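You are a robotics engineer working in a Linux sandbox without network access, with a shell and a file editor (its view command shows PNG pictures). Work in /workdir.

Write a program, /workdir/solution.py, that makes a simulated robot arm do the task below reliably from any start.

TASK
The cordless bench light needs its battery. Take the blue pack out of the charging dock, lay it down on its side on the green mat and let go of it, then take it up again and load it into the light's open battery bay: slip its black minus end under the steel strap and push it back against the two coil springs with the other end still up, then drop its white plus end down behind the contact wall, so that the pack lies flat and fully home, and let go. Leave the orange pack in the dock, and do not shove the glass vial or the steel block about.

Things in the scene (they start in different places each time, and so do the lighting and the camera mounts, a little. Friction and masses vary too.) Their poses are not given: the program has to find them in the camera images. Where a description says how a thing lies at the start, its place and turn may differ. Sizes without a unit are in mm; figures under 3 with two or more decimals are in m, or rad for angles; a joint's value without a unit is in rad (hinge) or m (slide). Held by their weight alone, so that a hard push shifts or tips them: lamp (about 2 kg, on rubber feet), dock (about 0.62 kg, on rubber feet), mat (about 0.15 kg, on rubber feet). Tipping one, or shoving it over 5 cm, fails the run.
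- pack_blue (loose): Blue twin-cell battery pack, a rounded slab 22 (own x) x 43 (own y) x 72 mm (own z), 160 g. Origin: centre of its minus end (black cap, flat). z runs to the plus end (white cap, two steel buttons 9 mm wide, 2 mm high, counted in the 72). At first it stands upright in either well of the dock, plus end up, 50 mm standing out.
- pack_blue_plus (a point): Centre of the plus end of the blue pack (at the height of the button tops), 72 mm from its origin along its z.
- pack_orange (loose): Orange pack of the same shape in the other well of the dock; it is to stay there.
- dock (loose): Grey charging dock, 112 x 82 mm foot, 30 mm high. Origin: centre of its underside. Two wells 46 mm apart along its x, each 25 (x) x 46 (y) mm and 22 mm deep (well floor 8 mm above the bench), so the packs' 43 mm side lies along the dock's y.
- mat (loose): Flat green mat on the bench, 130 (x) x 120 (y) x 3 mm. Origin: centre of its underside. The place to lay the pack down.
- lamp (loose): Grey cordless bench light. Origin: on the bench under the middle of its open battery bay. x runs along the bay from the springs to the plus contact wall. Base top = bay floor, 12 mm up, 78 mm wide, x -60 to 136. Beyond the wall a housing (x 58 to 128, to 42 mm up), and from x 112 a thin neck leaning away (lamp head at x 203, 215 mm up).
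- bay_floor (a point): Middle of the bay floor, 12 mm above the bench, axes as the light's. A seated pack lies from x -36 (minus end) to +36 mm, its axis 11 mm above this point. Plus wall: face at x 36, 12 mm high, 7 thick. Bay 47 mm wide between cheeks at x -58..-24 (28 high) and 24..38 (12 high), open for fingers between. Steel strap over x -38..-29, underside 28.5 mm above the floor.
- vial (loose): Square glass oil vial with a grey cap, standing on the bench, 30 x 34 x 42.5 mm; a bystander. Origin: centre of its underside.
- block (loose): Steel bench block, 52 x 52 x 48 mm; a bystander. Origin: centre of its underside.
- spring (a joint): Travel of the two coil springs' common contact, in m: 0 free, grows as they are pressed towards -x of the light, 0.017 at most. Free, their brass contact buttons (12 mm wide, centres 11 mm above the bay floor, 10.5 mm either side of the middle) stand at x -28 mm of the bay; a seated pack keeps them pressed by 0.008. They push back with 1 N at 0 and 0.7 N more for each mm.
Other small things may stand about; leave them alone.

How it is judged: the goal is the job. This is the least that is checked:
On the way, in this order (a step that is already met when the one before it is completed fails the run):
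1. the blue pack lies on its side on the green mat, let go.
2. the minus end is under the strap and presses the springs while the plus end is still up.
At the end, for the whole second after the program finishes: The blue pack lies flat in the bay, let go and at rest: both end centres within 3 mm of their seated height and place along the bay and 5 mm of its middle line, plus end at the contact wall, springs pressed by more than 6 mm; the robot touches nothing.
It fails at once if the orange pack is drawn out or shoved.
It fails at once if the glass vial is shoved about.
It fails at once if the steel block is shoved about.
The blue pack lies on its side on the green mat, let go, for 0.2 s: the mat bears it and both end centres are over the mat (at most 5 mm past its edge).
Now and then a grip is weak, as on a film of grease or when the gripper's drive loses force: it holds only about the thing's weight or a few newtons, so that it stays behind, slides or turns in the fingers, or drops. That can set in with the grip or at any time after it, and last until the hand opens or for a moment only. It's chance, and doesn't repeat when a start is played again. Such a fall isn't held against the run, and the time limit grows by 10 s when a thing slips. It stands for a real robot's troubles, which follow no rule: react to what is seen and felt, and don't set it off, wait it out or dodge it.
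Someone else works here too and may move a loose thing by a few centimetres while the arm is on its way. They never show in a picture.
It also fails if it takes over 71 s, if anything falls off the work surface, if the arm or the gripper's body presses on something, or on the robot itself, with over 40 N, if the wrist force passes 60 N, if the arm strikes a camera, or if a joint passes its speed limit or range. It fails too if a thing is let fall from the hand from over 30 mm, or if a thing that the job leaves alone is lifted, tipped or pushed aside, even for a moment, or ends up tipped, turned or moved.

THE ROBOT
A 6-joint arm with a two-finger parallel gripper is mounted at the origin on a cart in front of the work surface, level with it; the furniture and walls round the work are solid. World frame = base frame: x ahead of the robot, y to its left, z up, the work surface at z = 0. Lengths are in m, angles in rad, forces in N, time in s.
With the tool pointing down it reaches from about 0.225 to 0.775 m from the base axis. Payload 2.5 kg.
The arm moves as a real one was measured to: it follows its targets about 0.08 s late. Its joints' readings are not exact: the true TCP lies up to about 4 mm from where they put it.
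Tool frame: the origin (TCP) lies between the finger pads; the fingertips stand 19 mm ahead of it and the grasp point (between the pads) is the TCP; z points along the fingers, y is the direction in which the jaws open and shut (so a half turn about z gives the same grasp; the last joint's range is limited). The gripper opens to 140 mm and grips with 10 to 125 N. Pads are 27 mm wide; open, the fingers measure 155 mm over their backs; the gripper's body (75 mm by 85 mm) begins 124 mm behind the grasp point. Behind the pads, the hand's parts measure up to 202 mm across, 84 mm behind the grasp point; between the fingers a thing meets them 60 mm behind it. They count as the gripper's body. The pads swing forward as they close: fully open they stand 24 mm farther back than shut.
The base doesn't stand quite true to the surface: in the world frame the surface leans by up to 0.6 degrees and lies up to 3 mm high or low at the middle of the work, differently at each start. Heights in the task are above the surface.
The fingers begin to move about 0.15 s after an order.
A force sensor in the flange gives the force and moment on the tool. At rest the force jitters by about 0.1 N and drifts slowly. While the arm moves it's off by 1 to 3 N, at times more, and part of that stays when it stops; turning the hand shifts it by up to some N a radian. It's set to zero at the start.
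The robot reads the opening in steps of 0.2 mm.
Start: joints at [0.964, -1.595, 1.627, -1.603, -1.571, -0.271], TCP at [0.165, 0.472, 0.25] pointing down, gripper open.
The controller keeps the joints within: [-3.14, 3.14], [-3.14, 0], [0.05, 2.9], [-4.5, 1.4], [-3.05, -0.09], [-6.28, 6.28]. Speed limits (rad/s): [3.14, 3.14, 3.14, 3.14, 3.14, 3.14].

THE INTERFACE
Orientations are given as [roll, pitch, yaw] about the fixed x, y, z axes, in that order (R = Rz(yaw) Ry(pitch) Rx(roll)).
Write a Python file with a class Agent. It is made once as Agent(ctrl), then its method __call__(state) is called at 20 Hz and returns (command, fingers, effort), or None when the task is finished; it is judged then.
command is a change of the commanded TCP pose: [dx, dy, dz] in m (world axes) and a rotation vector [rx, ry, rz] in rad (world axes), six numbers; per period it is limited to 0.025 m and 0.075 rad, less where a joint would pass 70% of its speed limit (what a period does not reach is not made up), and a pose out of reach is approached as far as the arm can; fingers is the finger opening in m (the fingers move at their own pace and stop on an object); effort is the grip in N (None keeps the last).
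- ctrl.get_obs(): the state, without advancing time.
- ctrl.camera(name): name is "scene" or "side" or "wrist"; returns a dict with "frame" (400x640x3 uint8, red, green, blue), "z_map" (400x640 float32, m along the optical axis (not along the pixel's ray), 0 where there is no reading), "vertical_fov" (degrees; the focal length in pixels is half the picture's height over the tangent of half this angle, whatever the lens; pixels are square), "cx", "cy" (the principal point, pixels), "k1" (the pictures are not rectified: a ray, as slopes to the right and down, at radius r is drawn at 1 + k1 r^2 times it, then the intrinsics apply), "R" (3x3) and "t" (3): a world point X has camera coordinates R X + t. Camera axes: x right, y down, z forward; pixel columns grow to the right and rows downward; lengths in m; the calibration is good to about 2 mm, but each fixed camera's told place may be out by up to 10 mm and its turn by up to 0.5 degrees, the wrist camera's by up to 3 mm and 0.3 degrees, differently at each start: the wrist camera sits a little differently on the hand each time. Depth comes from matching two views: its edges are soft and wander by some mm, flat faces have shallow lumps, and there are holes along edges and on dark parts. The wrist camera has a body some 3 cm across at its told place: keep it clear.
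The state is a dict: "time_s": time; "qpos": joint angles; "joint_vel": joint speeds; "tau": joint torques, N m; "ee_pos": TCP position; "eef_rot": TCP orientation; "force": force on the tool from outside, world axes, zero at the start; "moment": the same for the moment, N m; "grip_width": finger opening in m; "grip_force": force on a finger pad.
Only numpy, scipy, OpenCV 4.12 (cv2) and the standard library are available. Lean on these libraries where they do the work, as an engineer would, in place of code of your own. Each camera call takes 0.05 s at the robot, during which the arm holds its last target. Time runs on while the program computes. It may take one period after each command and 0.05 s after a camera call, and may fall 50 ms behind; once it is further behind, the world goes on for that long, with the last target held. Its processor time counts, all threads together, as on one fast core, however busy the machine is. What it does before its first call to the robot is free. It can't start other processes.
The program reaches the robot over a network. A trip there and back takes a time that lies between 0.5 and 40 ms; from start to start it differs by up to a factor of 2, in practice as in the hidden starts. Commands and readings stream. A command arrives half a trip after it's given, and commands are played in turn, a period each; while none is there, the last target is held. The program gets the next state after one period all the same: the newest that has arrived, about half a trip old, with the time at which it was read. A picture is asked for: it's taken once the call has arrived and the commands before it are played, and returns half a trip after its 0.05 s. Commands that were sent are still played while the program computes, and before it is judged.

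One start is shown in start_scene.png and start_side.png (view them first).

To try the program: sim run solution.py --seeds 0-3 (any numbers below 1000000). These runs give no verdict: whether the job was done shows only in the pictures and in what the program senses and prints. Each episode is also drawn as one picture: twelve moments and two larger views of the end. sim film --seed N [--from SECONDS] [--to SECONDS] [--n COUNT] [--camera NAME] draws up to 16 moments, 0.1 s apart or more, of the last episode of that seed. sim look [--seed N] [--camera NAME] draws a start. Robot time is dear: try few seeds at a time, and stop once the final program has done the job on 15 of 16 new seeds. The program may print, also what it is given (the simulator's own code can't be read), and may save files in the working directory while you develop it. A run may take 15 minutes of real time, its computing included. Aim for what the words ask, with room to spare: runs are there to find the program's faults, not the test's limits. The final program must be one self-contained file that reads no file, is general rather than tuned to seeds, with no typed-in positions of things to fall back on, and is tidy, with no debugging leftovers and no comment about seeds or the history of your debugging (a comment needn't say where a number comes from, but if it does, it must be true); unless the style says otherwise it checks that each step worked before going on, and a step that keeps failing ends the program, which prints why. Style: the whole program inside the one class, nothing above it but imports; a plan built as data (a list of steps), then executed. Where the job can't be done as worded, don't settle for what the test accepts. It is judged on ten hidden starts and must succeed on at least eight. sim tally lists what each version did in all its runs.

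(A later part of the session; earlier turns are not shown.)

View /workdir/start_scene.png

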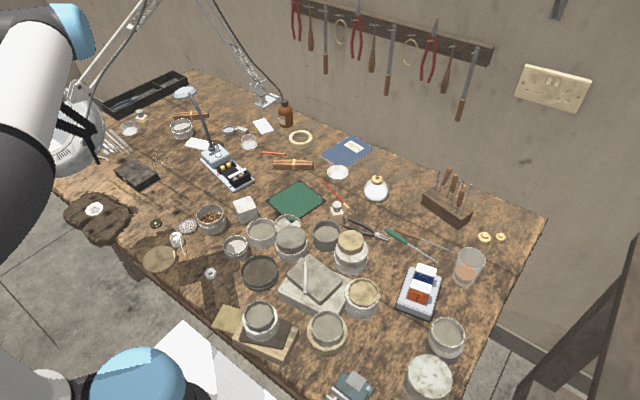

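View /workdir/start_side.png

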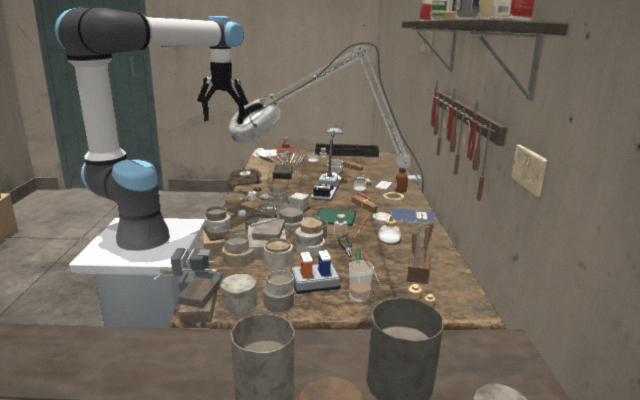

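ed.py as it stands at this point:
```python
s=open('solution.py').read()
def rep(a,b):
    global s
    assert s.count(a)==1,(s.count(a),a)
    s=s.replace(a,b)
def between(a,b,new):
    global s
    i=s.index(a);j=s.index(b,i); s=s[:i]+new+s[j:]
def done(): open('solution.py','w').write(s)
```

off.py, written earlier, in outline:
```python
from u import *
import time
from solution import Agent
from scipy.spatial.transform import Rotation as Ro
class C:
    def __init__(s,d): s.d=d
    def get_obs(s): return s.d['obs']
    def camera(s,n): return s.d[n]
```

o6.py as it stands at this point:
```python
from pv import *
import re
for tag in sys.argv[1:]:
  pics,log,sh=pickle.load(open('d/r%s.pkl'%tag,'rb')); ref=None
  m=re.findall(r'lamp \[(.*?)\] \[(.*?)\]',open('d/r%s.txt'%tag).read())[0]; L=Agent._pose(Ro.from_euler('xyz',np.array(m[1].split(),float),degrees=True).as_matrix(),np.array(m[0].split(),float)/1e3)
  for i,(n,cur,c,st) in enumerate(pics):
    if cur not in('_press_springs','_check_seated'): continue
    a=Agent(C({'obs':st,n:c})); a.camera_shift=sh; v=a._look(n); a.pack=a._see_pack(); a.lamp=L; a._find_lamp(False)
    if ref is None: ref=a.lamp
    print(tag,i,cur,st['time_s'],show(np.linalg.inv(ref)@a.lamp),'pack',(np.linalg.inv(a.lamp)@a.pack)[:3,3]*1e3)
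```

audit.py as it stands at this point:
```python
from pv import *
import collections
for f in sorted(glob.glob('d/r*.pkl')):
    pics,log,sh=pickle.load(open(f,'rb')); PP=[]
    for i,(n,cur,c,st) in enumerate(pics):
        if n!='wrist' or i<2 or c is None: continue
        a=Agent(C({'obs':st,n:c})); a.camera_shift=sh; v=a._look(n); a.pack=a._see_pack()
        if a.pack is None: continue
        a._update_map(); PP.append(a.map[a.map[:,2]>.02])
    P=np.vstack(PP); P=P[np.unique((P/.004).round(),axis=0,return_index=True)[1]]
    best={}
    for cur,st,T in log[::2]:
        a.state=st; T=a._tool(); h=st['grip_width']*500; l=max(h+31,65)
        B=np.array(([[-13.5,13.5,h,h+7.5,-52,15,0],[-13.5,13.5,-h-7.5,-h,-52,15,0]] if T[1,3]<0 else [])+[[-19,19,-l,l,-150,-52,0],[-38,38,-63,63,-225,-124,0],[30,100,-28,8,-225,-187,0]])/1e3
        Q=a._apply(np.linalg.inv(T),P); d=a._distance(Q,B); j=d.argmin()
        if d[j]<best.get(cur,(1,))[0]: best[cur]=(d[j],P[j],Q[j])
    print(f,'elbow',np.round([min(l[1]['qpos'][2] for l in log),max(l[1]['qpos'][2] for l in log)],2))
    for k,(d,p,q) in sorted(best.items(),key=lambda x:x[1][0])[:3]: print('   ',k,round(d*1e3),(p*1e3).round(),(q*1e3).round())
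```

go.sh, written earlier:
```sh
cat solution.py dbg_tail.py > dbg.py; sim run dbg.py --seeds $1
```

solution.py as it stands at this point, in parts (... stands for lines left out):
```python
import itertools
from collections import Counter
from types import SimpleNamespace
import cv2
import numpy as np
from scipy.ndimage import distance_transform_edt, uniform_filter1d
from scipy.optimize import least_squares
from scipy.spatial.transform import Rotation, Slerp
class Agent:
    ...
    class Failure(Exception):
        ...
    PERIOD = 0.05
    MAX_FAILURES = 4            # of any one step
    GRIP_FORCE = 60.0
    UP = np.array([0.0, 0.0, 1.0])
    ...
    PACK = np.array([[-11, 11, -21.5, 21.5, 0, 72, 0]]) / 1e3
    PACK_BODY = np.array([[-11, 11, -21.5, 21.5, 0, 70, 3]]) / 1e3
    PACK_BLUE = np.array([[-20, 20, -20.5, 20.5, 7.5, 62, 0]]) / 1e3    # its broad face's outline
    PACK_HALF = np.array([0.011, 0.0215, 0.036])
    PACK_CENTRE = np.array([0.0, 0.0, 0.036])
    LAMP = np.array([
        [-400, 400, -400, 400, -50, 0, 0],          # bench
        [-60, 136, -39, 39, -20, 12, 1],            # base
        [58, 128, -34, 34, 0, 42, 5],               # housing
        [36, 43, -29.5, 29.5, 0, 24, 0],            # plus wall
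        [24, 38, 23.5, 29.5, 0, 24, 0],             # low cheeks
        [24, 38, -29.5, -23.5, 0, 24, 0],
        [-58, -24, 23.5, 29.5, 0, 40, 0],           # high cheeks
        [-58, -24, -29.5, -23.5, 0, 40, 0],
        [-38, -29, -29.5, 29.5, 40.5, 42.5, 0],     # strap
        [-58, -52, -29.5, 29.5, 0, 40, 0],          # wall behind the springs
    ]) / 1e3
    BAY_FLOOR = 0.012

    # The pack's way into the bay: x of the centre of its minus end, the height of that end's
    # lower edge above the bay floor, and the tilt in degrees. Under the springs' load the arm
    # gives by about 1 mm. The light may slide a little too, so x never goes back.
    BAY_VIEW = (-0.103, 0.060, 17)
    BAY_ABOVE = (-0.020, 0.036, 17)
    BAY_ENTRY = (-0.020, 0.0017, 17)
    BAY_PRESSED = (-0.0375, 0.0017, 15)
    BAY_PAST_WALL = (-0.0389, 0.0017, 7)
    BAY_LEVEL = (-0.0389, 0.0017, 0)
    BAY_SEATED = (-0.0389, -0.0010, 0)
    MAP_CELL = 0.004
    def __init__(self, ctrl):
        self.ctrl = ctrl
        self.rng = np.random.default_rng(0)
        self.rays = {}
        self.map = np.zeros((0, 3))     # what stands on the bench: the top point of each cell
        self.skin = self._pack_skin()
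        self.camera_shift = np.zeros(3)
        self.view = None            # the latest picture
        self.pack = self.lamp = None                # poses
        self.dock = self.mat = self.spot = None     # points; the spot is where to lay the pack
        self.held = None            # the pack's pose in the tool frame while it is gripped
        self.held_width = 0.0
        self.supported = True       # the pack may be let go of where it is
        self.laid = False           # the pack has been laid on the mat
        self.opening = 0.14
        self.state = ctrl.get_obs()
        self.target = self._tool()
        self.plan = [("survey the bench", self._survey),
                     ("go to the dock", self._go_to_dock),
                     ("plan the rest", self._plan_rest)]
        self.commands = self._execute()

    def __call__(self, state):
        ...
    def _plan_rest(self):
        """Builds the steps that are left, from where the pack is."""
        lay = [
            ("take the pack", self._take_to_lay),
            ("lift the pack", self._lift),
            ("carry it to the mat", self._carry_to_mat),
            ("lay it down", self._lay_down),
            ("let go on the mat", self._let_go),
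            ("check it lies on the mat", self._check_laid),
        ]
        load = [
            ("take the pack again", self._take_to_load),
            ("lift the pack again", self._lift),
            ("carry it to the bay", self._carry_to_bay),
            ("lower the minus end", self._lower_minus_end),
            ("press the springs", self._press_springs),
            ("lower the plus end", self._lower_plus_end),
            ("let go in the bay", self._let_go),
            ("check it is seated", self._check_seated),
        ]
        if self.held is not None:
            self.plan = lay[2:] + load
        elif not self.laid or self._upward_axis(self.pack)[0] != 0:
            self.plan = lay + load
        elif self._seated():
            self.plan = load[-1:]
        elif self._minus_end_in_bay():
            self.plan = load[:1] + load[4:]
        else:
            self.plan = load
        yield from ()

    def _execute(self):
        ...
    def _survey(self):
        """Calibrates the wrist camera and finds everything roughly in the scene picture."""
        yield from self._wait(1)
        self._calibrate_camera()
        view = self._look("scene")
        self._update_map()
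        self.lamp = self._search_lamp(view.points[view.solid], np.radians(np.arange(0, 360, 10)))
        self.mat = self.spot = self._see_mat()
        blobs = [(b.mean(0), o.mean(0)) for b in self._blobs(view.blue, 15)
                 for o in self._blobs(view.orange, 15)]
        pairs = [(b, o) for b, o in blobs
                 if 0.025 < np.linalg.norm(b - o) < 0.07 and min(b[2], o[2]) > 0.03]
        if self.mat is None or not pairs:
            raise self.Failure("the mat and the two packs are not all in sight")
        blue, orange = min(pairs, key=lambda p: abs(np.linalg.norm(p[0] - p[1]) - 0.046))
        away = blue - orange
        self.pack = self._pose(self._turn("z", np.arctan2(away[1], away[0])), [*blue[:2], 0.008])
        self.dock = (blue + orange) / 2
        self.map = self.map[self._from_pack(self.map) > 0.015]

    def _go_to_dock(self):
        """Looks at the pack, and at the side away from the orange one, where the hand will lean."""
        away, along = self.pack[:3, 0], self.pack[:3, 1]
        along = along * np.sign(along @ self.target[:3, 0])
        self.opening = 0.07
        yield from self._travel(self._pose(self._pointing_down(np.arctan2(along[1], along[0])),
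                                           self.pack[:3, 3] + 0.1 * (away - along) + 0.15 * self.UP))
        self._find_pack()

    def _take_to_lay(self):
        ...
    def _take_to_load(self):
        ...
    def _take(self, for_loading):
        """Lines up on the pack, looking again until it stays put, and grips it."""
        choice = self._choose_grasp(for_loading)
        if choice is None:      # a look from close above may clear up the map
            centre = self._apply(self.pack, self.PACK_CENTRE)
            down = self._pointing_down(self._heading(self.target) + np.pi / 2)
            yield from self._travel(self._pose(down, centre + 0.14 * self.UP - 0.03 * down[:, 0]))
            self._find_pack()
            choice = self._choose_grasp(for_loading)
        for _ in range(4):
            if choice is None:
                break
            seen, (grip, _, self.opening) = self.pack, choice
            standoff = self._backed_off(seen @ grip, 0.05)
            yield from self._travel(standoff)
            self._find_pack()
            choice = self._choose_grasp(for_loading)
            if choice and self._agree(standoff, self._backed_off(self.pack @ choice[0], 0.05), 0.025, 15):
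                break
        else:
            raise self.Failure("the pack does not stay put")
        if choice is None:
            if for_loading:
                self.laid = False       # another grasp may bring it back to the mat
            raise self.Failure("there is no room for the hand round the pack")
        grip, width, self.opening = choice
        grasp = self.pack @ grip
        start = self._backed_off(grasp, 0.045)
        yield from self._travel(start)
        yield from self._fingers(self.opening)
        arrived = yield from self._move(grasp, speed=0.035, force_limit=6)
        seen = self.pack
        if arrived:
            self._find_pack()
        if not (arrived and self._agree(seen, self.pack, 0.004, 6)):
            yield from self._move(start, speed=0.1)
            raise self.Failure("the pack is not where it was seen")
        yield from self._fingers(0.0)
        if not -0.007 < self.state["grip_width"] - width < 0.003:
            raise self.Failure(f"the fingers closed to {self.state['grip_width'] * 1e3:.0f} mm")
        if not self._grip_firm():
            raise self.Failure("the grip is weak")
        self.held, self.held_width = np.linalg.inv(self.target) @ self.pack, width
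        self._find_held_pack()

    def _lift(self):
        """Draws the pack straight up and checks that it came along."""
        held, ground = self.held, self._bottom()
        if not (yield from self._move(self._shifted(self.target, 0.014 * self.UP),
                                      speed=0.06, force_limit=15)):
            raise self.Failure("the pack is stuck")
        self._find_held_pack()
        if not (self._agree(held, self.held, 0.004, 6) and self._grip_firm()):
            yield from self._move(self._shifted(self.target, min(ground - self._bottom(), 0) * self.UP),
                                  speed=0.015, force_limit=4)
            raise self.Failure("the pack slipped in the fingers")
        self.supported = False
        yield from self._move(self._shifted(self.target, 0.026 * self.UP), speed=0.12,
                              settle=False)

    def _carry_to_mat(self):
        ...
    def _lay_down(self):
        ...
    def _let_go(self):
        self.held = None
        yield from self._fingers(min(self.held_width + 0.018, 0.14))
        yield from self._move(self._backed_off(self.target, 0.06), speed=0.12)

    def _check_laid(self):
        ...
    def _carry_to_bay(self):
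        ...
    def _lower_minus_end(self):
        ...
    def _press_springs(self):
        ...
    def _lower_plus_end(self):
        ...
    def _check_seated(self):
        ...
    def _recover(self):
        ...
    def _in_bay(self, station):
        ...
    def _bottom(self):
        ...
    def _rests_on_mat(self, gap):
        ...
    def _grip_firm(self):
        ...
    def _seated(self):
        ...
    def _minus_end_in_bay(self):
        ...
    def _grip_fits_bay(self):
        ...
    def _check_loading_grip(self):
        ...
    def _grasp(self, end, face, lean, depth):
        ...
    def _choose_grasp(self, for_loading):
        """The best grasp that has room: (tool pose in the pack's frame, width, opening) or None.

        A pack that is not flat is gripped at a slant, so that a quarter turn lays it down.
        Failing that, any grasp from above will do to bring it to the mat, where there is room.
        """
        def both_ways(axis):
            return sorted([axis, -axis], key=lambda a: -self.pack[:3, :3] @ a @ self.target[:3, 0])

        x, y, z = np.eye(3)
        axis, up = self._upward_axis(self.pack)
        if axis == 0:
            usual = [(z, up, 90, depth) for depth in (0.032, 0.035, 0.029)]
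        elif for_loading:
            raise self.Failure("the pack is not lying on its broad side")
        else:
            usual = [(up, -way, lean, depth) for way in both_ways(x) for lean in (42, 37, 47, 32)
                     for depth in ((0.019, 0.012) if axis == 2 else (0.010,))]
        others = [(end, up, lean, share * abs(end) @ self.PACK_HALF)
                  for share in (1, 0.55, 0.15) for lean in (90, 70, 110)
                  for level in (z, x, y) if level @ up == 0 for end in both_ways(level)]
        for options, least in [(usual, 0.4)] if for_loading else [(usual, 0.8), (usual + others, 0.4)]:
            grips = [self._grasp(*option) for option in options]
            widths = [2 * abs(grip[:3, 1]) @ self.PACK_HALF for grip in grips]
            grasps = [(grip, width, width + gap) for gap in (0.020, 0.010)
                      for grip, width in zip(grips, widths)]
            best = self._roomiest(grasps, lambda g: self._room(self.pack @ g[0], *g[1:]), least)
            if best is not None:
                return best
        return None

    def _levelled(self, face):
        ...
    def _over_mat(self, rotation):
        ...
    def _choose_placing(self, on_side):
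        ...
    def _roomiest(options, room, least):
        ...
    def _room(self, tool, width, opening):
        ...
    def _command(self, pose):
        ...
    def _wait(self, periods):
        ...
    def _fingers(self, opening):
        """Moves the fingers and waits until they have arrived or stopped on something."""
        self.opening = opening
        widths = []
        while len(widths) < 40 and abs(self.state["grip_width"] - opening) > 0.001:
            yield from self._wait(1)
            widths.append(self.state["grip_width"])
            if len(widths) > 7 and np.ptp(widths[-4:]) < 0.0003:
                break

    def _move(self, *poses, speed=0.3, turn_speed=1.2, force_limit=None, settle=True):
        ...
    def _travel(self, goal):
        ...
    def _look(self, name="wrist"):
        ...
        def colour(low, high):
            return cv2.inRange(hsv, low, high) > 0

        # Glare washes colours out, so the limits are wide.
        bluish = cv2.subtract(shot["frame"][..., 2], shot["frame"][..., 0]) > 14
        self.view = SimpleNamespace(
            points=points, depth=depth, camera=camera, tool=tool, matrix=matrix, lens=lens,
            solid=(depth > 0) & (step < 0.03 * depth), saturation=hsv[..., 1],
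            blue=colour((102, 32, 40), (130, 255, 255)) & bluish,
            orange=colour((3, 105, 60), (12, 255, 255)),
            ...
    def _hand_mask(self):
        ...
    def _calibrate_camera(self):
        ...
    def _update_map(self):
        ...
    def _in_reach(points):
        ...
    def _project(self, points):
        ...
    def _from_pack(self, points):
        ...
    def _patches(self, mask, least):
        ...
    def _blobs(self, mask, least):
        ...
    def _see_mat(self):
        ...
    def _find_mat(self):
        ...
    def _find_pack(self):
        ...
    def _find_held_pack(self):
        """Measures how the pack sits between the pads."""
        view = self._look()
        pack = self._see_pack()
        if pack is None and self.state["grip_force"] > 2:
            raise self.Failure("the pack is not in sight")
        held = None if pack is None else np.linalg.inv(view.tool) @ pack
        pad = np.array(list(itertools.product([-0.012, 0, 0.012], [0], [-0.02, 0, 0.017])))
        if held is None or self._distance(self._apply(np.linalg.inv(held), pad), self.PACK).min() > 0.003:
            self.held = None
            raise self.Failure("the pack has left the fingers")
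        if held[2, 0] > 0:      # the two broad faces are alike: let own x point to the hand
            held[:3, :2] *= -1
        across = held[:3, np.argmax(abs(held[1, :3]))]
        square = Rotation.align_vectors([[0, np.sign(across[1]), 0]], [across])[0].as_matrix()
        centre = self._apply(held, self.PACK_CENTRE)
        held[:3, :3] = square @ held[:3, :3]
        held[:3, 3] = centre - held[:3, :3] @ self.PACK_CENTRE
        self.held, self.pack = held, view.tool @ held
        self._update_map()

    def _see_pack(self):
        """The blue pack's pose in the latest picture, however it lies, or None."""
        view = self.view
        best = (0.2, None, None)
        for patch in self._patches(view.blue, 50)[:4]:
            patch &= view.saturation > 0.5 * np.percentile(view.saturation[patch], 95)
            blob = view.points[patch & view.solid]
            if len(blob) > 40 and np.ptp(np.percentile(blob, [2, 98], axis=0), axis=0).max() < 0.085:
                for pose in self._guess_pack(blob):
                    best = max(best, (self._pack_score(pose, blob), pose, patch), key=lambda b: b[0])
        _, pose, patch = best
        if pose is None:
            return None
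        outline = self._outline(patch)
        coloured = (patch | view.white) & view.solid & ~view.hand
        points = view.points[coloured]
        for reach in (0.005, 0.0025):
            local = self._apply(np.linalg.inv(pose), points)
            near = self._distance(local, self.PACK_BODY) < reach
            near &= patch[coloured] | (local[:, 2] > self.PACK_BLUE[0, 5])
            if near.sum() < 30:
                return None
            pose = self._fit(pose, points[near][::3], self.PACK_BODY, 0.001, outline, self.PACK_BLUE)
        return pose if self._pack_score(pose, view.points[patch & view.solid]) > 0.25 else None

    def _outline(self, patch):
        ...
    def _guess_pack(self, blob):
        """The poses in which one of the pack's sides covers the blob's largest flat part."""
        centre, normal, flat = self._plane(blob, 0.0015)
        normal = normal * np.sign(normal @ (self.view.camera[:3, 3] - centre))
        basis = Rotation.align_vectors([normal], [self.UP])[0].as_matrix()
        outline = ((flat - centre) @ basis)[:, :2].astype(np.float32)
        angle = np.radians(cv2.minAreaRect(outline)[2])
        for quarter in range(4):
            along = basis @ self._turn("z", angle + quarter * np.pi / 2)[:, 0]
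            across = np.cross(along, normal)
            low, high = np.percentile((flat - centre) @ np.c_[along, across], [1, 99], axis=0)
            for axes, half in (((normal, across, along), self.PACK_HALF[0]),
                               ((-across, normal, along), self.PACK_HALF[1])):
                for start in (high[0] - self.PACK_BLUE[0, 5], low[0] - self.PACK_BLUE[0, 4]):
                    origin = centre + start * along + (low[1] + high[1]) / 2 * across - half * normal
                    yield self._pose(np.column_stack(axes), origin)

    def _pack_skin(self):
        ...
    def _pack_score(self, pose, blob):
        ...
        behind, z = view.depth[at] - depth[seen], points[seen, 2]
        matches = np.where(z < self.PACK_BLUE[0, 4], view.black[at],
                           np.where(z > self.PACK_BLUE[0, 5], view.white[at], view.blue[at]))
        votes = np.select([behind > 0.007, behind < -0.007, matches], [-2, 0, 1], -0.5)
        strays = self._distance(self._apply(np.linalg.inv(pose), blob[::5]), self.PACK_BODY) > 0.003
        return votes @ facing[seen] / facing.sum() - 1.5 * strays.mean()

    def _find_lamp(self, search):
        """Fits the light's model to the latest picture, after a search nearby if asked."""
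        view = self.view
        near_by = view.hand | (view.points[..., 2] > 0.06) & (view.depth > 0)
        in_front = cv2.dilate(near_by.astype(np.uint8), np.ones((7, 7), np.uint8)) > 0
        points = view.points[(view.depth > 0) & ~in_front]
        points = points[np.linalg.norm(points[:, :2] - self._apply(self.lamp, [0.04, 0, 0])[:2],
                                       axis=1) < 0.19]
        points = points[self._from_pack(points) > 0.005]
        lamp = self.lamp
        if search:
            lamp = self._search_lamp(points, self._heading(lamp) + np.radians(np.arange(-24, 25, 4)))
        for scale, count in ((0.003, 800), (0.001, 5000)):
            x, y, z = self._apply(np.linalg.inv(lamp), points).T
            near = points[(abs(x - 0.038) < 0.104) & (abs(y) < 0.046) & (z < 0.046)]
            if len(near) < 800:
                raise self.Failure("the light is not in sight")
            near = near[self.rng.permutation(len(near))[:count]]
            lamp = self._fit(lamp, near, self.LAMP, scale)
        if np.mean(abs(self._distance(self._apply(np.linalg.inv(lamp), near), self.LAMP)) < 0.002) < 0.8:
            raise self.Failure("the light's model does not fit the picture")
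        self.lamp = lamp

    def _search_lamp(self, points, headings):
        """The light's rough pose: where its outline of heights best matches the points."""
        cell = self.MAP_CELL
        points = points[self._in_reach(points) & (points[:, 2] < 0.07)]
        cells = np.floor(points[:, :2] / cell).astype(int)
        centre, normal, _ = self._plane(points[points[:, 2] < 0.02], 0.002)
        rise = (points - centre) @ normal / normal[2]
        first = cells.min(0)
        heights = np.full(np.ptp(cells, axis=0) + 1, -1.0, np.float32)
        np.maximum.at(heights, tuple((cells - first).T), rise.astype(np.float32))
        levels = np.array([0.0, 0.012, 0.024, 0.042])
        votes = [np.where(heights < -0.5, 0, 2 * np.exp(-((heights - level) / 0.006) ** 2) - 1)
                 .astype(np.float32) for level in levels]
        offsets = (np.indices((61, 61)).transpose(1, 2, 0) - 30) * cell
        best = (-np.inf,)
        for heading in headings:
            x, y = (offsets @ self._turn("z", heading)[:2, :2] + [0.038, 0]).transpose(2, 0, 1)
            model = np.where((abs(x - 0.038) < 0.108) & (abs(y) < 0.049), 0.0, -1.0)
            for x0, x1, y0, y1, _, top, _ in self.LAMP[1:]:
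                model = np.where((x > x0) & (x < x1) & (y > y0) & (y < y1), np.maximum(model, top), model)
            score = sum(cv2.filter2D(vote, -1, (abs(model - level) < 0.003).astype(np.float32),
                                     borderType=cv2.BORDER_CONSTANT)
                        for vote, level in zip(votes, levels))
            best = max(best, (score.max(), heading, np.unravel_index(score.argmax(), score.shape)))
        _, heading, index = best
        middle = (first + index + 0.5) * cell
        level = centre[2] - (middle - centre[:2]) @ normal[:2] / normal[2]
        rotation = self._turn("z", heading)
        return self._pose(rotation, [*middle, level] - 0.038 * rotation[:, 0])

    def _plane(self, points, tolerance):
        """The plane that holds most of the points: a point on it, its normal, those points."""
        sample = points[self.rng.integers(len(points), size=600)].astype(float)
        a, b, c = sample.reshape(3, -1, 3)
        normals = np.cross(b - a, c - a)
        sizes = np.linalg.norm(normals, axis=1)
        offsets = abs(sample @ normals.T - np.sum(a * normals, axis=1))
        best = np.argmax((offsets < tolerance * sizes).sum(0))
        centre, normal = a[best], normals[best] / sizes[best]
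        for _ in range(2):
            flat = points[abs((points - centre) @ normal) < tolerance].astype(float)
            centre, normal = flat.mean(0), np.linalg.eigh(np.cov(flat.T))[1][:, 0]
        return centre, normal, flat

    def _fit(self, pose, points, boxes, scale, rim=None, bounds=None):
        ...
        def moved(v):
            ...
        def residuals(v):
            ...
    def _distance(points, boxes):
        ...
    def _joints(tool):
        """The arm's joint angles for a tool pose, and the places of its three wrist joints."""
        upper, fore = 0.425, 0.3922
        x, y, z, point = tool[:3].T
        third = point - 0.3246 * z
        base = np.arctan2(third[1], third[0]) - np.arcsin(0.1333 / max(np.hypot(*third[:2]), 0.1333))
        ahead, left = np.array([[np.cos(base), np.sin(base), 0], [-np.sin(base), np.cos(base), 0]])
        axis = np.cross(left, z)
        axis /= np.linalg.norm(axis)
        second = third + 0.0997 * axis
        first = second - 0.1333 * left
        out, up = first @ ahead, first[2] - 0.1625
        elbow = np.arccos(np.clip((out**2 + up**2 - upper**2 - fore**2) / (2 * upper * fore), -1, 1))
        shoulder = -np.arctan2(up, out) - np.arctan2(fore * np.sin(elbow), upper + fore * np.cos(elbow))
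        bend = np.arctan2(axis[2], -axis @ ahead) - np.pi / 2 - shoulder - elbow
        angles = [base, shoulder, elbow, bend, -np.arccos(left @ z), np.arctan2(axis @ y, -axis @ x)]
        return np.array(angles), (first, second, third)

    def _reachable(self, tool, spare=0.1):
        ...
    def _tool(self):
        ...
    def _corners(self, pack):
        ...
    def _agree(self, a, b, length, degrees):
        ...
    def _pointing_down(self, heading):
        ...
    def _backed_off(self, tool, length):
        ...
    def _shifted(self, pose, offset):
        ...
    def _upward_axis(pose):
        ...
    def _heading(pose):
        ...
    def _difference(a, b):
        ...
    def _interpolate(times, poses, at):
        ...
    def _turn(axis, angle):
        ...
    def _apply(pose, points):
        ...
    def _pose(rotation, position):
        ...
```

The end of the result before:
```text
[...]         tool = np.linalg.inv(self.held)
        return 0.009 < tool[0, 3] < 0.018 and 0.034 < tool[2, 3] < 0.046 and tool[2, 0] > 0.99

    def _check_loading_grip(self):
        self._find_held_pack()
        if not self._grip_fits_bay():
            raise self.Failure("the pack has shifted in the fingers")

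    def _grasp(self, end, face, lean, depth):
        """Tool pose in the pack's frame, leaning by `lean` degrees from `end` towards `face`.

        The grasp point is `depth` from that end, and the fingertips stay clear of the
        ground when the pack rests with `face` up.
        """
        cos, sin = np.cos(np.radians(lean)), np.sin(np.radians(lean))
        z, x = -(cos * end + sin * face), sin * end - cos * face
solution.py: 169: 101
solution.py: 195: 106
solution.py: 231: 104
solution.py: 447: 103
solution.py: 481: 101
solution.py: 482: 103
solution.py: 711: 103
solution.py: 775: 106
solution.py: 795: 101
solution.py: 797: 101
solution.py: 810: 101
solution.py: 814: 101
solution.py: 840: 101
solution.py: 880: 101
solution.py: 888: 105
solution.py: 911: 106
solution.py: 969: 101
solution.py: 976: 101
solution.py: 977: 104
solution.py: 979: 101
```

```bash
cd /workdir; python3 - <<'E'
from ed import *
between("        blobs = [(b.mean(0)","        if self.mat is None or not pairs",'''        raised = view.points[..., 2] > 0.028
        blues, oranges = ([blob.mean(0) for blob in self._blobs(mask & raised, 15)]
                          for mask in (view.blue, view.orange))
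        pairs = [(b, o) for b in blues for o in oranges if 0.025 < np.linalg.norm(b - o) < 0.07]
''')
rep("orange=colour((3, 105, 60)","orange=colour((3, 80, 60)")
rep("        yield from ()\n","        yield from self._wait(1)\n")
rep('''        yield from self._travel(self._pose(self._pointing_down(np.arctan2(along[1], along[0])),
                                           self.pack[:3, 3] + 0.1 * (away - along) + 0.15 * self.UP))
''','''        place = self.pack[:3, 3] + 0.1 * (away - along) + 0.15 * self.UP
        yield from self._travel(self._pose(self._pointing_down(np.arctan2(*along[1::-1])), place))
''')
rep('''            if choice and self._agree(standoff, self._backed_off(self.pack @ choice[0], 0.05), 0.025, 15):
''','''            if choice and self._agree(seen @ grip, self.pack @ choice[0], 0.025, 15):
''')
rep('''            standoff = self._backed_off(seen @ grip, 0.05)
            yield from self._travel(standoff)
''','''            yield from self._travel(self._backed_off(seen @ grip, 0.05))
''')
rep('''            yield from self._move(self._shifted(self.target, min(ground - self._bottom(), 0) * self.UP),
                                  speed=0.015, force_limit=4)
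''','''            back = self._shifted(self.target, min(ground - self._bottom(), 0) * self.UP)
            yield from self._move(back, speed=0.015, force_limit=4)
''')
rep('''        for options, least in [(usual, 0.4)] if for_loading else [(usual, 0.8), (usual + others, 0.4)]:
''','''        tiers = [(usual, 0.4)] if for_loading else [(usual, 0.8), (usual + others, 0.4)]
        for options, least in tiers:
''')
done()
E
awk 'length>100{print FNR": "$0}' solution.py
cat > o9.py <<'E'
from off import *
import solution,re
src=open('solution.py').read().replace("            best = max(best, (score.max()","            self.S.append((heading,score))\n            best = max(best, (score.max()"); ns={}; exec(src,ns)
D=[pickle.load(open(f,'rb')) for f in sorted(glob.glob('d/s*'))]
for f in glob.glob('d/r*.pkl'): p=pickle.load(open(f,'rb'))[0]; D.append({'obs':p[0][3],'wrist':p[0][2],'scene':p[1][2]})
for d in D:
    a=ns['Agent'](C(d)); a.S=[]; list(a._survey()); S=np.array([s for h,s in a.S]); k,i,j=np.unravel_index(S.argmax(),S.shape); b=S.max(); S[max(k-3,0):k+4,max(i-12,0):i+13,max(j-12,0):j+13]=-1e9
    print(round(b),round(S.max()),show(a.lamp),show(a.pack),[len(x) for x in a._blobs(a.view.orange&(a.view.points[...,2]>.028),15)],[len(x) for x in a._blobs(a.view.blue&(a.view.points[...,2]>.028),15)])
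E
python3 o9.py
```

```text
481:         poses = [pose for pose in poses if self._apply(pose, tips)[:, 2].min() > self.mat[2] + 0.001]
482:         best = self._roomiest(poses, lambda pose: self._room(pose, None, self.held_width + 0.018), 0.4)
711:         pixels = np.rint(slopes * (1 + view.lens[0] * spread) * view.matrix[0, 0] + view.matrix[:2, 2])
775:         if held is None or self._distance(self._apply(np.linalg.inv(held), pad), self.PACK).min() > 0.003:
795:             if len(blob) > 40 and np.ptp(np.percentile(blob, [2, 98], axis=0), axis=0).max() < 0.085:
797:                     best = max(best, (self._pack_score(pose, blob), pose, patch), key=lambda b: b[0])
810:             pose = self._fit(pose, points[near][::3], self.PACK_BODY, 0.001, outline, self.PACK_BLUE)
814:         """Points on the rim of a patch in a wrist picture; their depth is taken from just inside."""
840:                     origin = centre + start * along + (low[1] + high[1]) / 2 * across - half * normal
880:             lamp = self._search_lamp(points, self._heading(lamp) + np.radians(np.arange(-24, 25, 4)))
888:         if np.mean(abs(self._distance(self._apply(np.linalg.inv(lamp), near), self.LAMP)) < 0.002) < 0.8:
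911:                 model = np.where((x > x0) & (x < x1) & (y > y0) & (y < y1), np.maximum(model, top), model)
969:         base = np.arctan2(third[1], third[0]) - np.arcsin(0.1333 / max(np.hypot(*third[:2]), 0.1333))
976:         elbow = np.arccos(np.clip((out**2 + up**2 - upper**2 - fore**2) / (2 * upper * fore), -1, 1))
977:         shoulder = -np.arctan2(up, out) - np.arctan2(fore * np.sin(elbow), upper + fore * np.cos(elbow))
979:         angles = [base, shoulder, elbow, bend, -np.arccos(left @ z), np.arctan2(axis @ y, -axis @ x)]
208 165 (array([499.4, 420.6,   4.6]), array([ 0.,  0., 80.])) (array([ 536.5, -205. ,    8. ]), array([  0. ,   0. , -21.8])) [180, 90, 34, 17, 15] [168]
272 133 (array([486. , 400. ,  -7.1]), array([ 0.,  0., 90.])) (array([ 498.7, -170.8,    8. ]), array([  0. ,   0. , 179.1])) [132, 50] [175]
215 156 (array([525. , 386.3,  12. ]), array([ 0.,  0., 70.])) (array([ 524.1, -230. ,    8. ]), array([0. , 0. , 6.9])) [232, 86, 21] [108]
267 193 (array([539. , 398.3,   0.4]), array([  0.,   0., 110.])) (array([ 505.4, -187.9,    8. ]), array([  0. ,   0. , 167.1])) [146, 84] [203]
284 152 (array([479.4, 408.6,   1.5]), array([ 0.,  0., 80.])) (array([ 494.3, -174.8,    8. ]), array([  0. ,   0. , 159.7])) [169, 90, 15, 15] [197]
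200 137 (array([543.4, 364.6,   5.7]), array([ 0.,  0., 80.])) (array([ 490.8, -210. ,    8. ]), array([  0. ,   0. , 159.9])) [180, 94, 29] [205, 20]
221 154 (array([510. , 380. ,  -1.4]), array([ 0.,  0., 90.])) (array([ 547.5, -231.5,    8. ]), array([ 0. ,  0. , -2.2])) [208, 86, 43] [122, 34]
177 115 (array([503.4, 416.6,  -2.8]), array([ 0.,  0., 80.])) (array([ 475.6, -188.8,    8. ]), array([  0. ,   0. , 169.8])) [157, 62] [180]
244 133 (array([552.6, 376.6,   3.9]), array([  0.,   0., 100.])) (array([ 487.1, -214.7,    8. ]), array([  0. ,   0. , 159.7])) [196, 84, 17] [229]
289 132 (array([490. , 416. ,   7.3]), array([ 0.,  0., 90.])) (array([ 532.1, -211.1,    8. ]), array([ 0.,  0., 26.])) [229, 85, 25, 19] [133, 20]
```

```bash
cd /workdir; wc -l solution.py; grep -c "def " solution.py; grep -o "def [a-z_]*" solution.py | sort | uniq -d; python3 - <<'E'
from ed import *
between("    def _find_lamp(","    def _plane(",'''    def _find_lamp(self, search):
        """Fits the light's model to the latest picture, after a search nearby if asked."""
        view = self.view
        in_front = view.hand | ((view.points[..., 2] > 0.06) & (view.depth > 0))
        hidden = cv2.dilate(in_front.astype(np.uint8), np.ones((7, 7), np.uint8)) > 0
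        offset = view.points[..., :2] - self._apply(self.lamp, [self.LAMP_MIDDLE, 0, 0])[:2]
        mask = (view.depth > 0) & ~hidden & (np.hypot(offset[..., 0], offset[..., 1]) < 0.19)
        mask[mask] = self._from_pack(view.points[mask]) > 0.005
        points, lamp = view.points[mask], self.lamp
        if search:
            lamp = self._search_lamp(mask, self._heading(lamp) + np.radians(np.arange(-24, 25, 4)))
        for scale, count in ((0.003, 800), (0.001, 5000)):
            x, y, z = self._apply(np.linalg.inv(lamp), points).T
            near = points[(abs(x - self.LAMP_MIDDLE) < 0.104) & (abs(y) < 0.046) & (z < 0.046)]
            if len(near) < 800:
                raise self.Failure("the light is not in sight")
            near = near[self.rng.permutation(len(near))[:count]]
            lamp = self._fit(lamp, near, self.LAMP, scale)
        misfit = abs(self._distance(self._apply(np.linalg.inv(lamp), near), self.LAMP))
        if np.mean(misfit < 0.002) < 0.8:
            raise self.Failure("the light's model does not fit the picture")
        self.lamp = lamp

    def _search_lamp(self, mask, headings):
        """The light's rough pose: where its heights, dark bay and pale housing match best."""
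        cell, view = self.MAP_CELL, self.view
        mask = mask & self._in_reach(view.points) & (view.points[..., 2] < 0.07)
        points, brightness = view.points[mask], view.brightness[mask]
        centre, normal, _ = self._plane(points[points[:, 2] < 0.02], 0.002)
        cells = np.floor(points[:, :2] / cell).astype(int)
        first = cells.min(0)
        heights, tones = np.zeros((2, *np.ptp(cells, axis=0) + 1), np.float32)
        heights[:] = np.nan
        order = np.argsort(points[:, 2])
        at = tuple((cells[order] - first).T)
        heights[at] = (points[order] - centre) @ normal / normal[2]
        tones[at] = np.clip((brightness[order] - np.median(brightness)) / 50, -1, 1)
        levels = (0.0, 0.012, 0.024, 0.042)
        votes = [np.nan_to_num(2 * np.exp(-((heights - level) / 0.006) ** 2) - 1)
                 for level in levels] + [tones]
        offsets = (np.indices((61, 61)).transpose(1, 2, 0) - 30) * cell
        best = (-np.inf,)
        for heading in headings:
            x, y = np.moveaxis(offsets @ self._turn("z", heading)[:2, :2], -1, 0)
            tops = np.where((abs(x) < 0.108) & (abs(y) < 0.049), 0.0, -1.0)
            x = x + self.LAMP_MIDDLE
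            covers = [(x > x0) & (x < x1) & (y > y0) & (y < y1) for x0, x1, y0, y1, *_ in self.LAMP]
            for cover, top in zip(covers[1:], self.LAMP[1:, 5]):
                tops[cover] = np.maximum(tops[cover], top)
            housing, bay = covers[2], (abs(x) < 0.058) & (abs(y) < 0.0235)
            kernels = [abs(tops - level) < 0.003 for level in levels] + [1.0 * housing - bay]
            score = sum(cv2.filter2D(vote, -1, np.float32(kernel), borderType=cv2.BORDER_CONSTANT)
                        for vote, kernel in zip(votes, kernels))
            best = max(best, (score.max(), heading, np.unravel_index(score.argmax(), score.shape)))
        _, heading, index = best
        middle = (first + index + 0.5) * cell
        level = centre[2] - (middle - centre[:2]) @ normal[:2] / normal[2]
        rotation = self._turn("z", heading)
        return self._pose(rotation, [*middle, level] - self.LAMP_MIDDLE * rotation[:, 0])

''')
rep("self._search_lamp(view.points[view.solid],","self._search_lamp(view.solid,")
rep("    BAY_FLOOR = 0.012\n","    LAMP_MIDDLE = 0.038         # x of the middle of its base\n    BAY_FLOOR = 0.012\n")
rep("saturation=hsv[..., 1],\n","\n            saturation=hsv[..., 1], brightness=hsv[..., 2],\n")
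rep("(step < 0.03 * depth), \n","(step < 0.03 * depth),\n")
rep('''        poses = [pose for pose in poses if self._apply(pose, tips)[:, 2].min() > self.mat[2] + 0.001]
        best = self._roomiest(poses, lambda pose: self._room(pose, None, self.held_width + 0.018), 0.4)
''','''        poses = [p for p in poses if self._apply(p, tips)[:, 2].min() > self.mat[2] + 0.001]
        best = self._roomiest(poses, lambda p: self._room(p, None, self.held_width + 0.018), 0.4)
''')
rep('''        pixels = np.rint(slopes * (1 + view.lens[0] * spread) * view.matrix[0, 0] + view.matrix[:2, 2])
''','''        drawn = slopes * (1 + view.lens[0] * spread)
        pixels = np.rint(drawn * view.matrix[0, 0] + view.matrix[:2, 2])
''')
between("        held = None if pack is None else","            self.held = None\n            raise self.Failure(\"the pack has left the fingers\")\n        if held[2, 0]",'''        pad = self._apply(view.tool, [[x, 0, z] for x in (-0.012, 0.012) for z in (-0.02, 0.017)])
        if pack is not None:
            self.pack = pack
        if pack is None or self._from_pack(pad).min() > 0.003:
''')
rep("        if held[2, 0] > 0: ","        held = np.linalg.inv(view.tool) @ pack\n        if held[2, 0] > 0: ")
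rep("for x in (-0.012, 0.012) for z in (-0.02, 0.017)])","for x in (-0.012, 0, 0.012)\n                                      for z in (-0.02, 0, 0.017)])")
rep('''            if len(blob) > 40 and np.ptp(np.percentile(blob, [2, 98], axis=0), axis=0).max() < 0.085:
                for pose in self._guess_pack(blob):
                    best = max(best, (self._pack_score(pose, blob), pose, patch), key=lambda b: b[0])
''','''            if len(blob) < 40 or np.diff(np.percentile(blob, [2, 98], axis=0), axis=0).max() > 0.085:
                continue
            for pose in self._guess_pack(blob):
                best = max(best, (self._pack_score(pose, blob), pose, patch), key=lambda b: b[0])
'''.replace("np.diff(np.percentile(blob, [2, 98], axis=0), axis=0)","np.ptp(np.percentile(blob, [2, 98], axis=0), 0)"))
rep("        outline = self._outline(patch)\n","        rim = self._outline(patch)\n")
rep("0.001, outline, self.PACK_BLUE","0.001, rim, self.PACK_BLUE")
rep("; their depth is taken from just inside.",", with the depth from just inside.")
rep('''                for start in (high[0]''','''                middle = centre + (low[1] + high[1]) / 2 * across - half * normal
                for start in (high[0]''')
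rep('''                    origin = centre + start * along + (low[1] + high[1]) / 2 * across - half * normal
                    yield self._pose(np.column_stack(axes), origin)
''','''                    yield self._pose(np.column_stack(axes), middle + start * along)
''')
between("        upper, fore = 0.425","        return np.array(angles)",'''        upper, fore, offset = 0.425, 0.3922, 0.1333
        x, y, z, point = tool[:3].T
        third = point - 0.3246 * z
        base = np.arctan2(third[1], third[0]) - np.arcsin(min(offset / np.hypot(*third[:2]), 1))
        ahead, left = np.array([[np.cos(base), np.sin(base), 0], [-np.sin(base), np.cos(base), 0]])
        axis = np.cross(left, z)
        axis /= np.linalg.norm(axis)
        second = third + 0.0997 * axis
        first = second - offset * left
        out, up = first @ ahead, first[2] - 0.1625
        cosine = np.clip((out**2 + up**2 - upper**2 - fore**2) / (2 * upper * fore), -1, 1)
        elbow = np.arccos(cosine)
        shoulder = -np.arctan2(up, out) - np.arctan2(fore * np.sin(elbow), upper + fore * cosine)
        bend = np.arctan2(axis[2], -axis @ ahead) - np.pi / 2 - shoulder - elbow
        spin = np.arctan2(axis @ y, -axis @ x)
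        angles = [base, shoulder, elbow, bend, -np.arccos(left @ z), spin]
''')
done()
E
awk 'length>100{print FNR": "$0}' solution.py; export OMP_NUM_THREADS=1 OPENBLAS_NUM_THREADS=1; python3 o9.py | cut -c1-80; python3 o6.py 2416; rm d/r*; sh go.sh 21-26 | grep -v drawn; python3 audit.py
```

```text
1042 solution.py
82
318 97 (array([499.4, 420.6,   4.6]), array([ 0.,  0., 80.])) (array([ 536.5, -2
468 185 (array([486. , 400. ,  -7.1]), array([ 0.,  0., 90.])) (array([ 498.7, -
396 160 (array([525. , 386.3,  12. ]), array([ 0.,  0., 70.])) (array([ 524.1, -
462 141 (array([539. , 398.3,   0.4]), array([  0.,   0., 110.])) (array([ 505.4
479 179 (array([479.4, 408.6,   1.5]), array([ 0.,  0., 80.])) (array([ 494.3, -
404 145 (array([539.4, 364.6,   5.7]), array([ 0.,  0., 80.])) (array([ 490.8, -
390 176 (array([514. , 380. ,  -1.4]), array([ 0.,  0., 90.])) (array([ 547.5, -
335 163 (array([507.4, 412.6,  -2.9]), array([ 0.,  0., 80.])) (array([ 475.6, -
454 127 (array([552.6, 372.6,   3.9]), array([  0.,   0., 100.])) (array([ 487.1
471 146 (array([490. , 416. ,   7.3]), array([ 0.,  0., 90.])) (array([ 532.1, -
2416 23 _press_springs 34.6833 (array([ 0.,  0., -0.]), array([0., 0., 0.])) pack [-20.3225   0.6914  23.8606]
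2416 24 _press_springs 36.1 (array([-0.3, -0.2, -0.1]), array([-0. ,  0. ,  0.1])) pack [-35.9244   1.0348  24.8217]
2416 25 _check_seated 39.5917 (array([-0.6, -0.4,  0.4]), array([-0. , -0. , -0.1])) pack [-36.6233   0.8053  23.1277]
seed 21: ran (34.14 s, 1.57 s of it while the program computed)
  peaks (forces smoothed over 0.04 s; joint_speed as a share of its limit): {'wrist_N': 9.46, 'joint_speed': 0.44}
  printed:
    tag 2648
    32.7 s: the pack is seated in the light.
seed 22: ran (33.05 s, 1.03 s of it while the program computed)
  peaks (forces smoothed over 0.04 s; joint_speed as a share of its limit): {'wrist_N': 9.41, 'joint_speed': 0.45}
  printed:
    tag 2650
    31.6 s: the pack is seated in the light.
seed 23: ran (35.36 s, 2.15 s of it while the program computed)
  peaks (forces smoothed over 0.04 s; joint_speed as a share of its limit): {'wrist_N': 8.38, 'joint_speed': 0.45}; upsets: ['mat was moved 27 mm at 12.4 s']
  printed:
    tag 2649
    33.8 s: the pack is seated in the light.
seed 24: ran (35.17 s, 1.3 s of it while the program computed)
  peaks (forces smoothed over 0.04 s; joint_speed as a share of its limit): {'wrist_N': 8.73, 'joint_speed': 0.5}; upsets: ['mat was moved 35 mm at 12.4 s']
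  printed:
    tag 2651
    33.7 s: the pack is seated in the light.
seed 25: ran (37.52 s, 1.32 s of it while the program computed)
  peaks (forces smoothed over 0.04 s; joint_speed as a share of its limit): {'wrist_N': 9.65, 'joint_speed': 0.49}
  printed:
    tag 2681
    36.0 s: the pack is seated in the light.
seed 26: ran (34.13 s, 2.23 s of it while the program computed)
  peaks (forces smoothed over 0.04 s; joint_speed as a share of its limit): {'wrist_N': 10.75, 'joint_speed': 0.46}
  printed:
    tag 2689
    32.7 s: the pack is seated in the light.
6 run
d/r2648.pkl elbow [0.59 1.98]
    _take_to_lay 8 [ 580. -170.   37.] [-21.  34.  19.]
    _lift 10 [ 575. -177.   35.] [-20.  25.  23.]
    _lay_down 18 [484. 260.  50.] [ 36. -71. -75.]
d/r2649.pkl elbow [0.56 2.  ]
    _take_to_lay 12 [ 590. -290.   88.] [-25. -43.  10.]
    _lift 16 [ 597. -277.   87.] [-29. -29. -38.]
    _lay_down 22 [481. 259.  50.] [ 40. -73. -78.]
d/r2650.pkl elbow [0.97 2.68]
    _take_to_lay 10 [ 489. -154.   28.] [-19. -31.  24.]
    _lift 10 [ 471. -208.   28.] [-21.  26.  22.]
    _lay_down 33 [480. 270.  45.] [ 15. -96. -39.]
d/r2651.pkl elbow [0.38 2.  ]
    _take_to_lay 14 [ 590. -290.   80.] [-27. -27.  -5.]
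    _lift 17 [ 561. -220.   30.] [-24.  26.  28.]
    _lay_down 35 [500. 286.  48.] [ 12. -98. -40.]
d/r2681.pkl elbow [0.28 2.65]
    _take_to_lay 9 [ 464. -233.   32.] [-21.  34.  19.]
    _lift 10 [ 478. -182.   31.] [-20. -19.  21.]
    _carry_to_mat 35 [ 527. -195.   77.] [ 23. -17.  48.]
d/r2689.pkl elbow [1.   2.63]
    _take_to_lay 9 [ 492. -214.   29.] [-20.  19.  22.]
    _lift 9 [ 492. -214.   29.] [-20.  19.  22.]
    _carry_to_mat 35 [ 553. -195.   80.] [ 29. -19.  46.]
```

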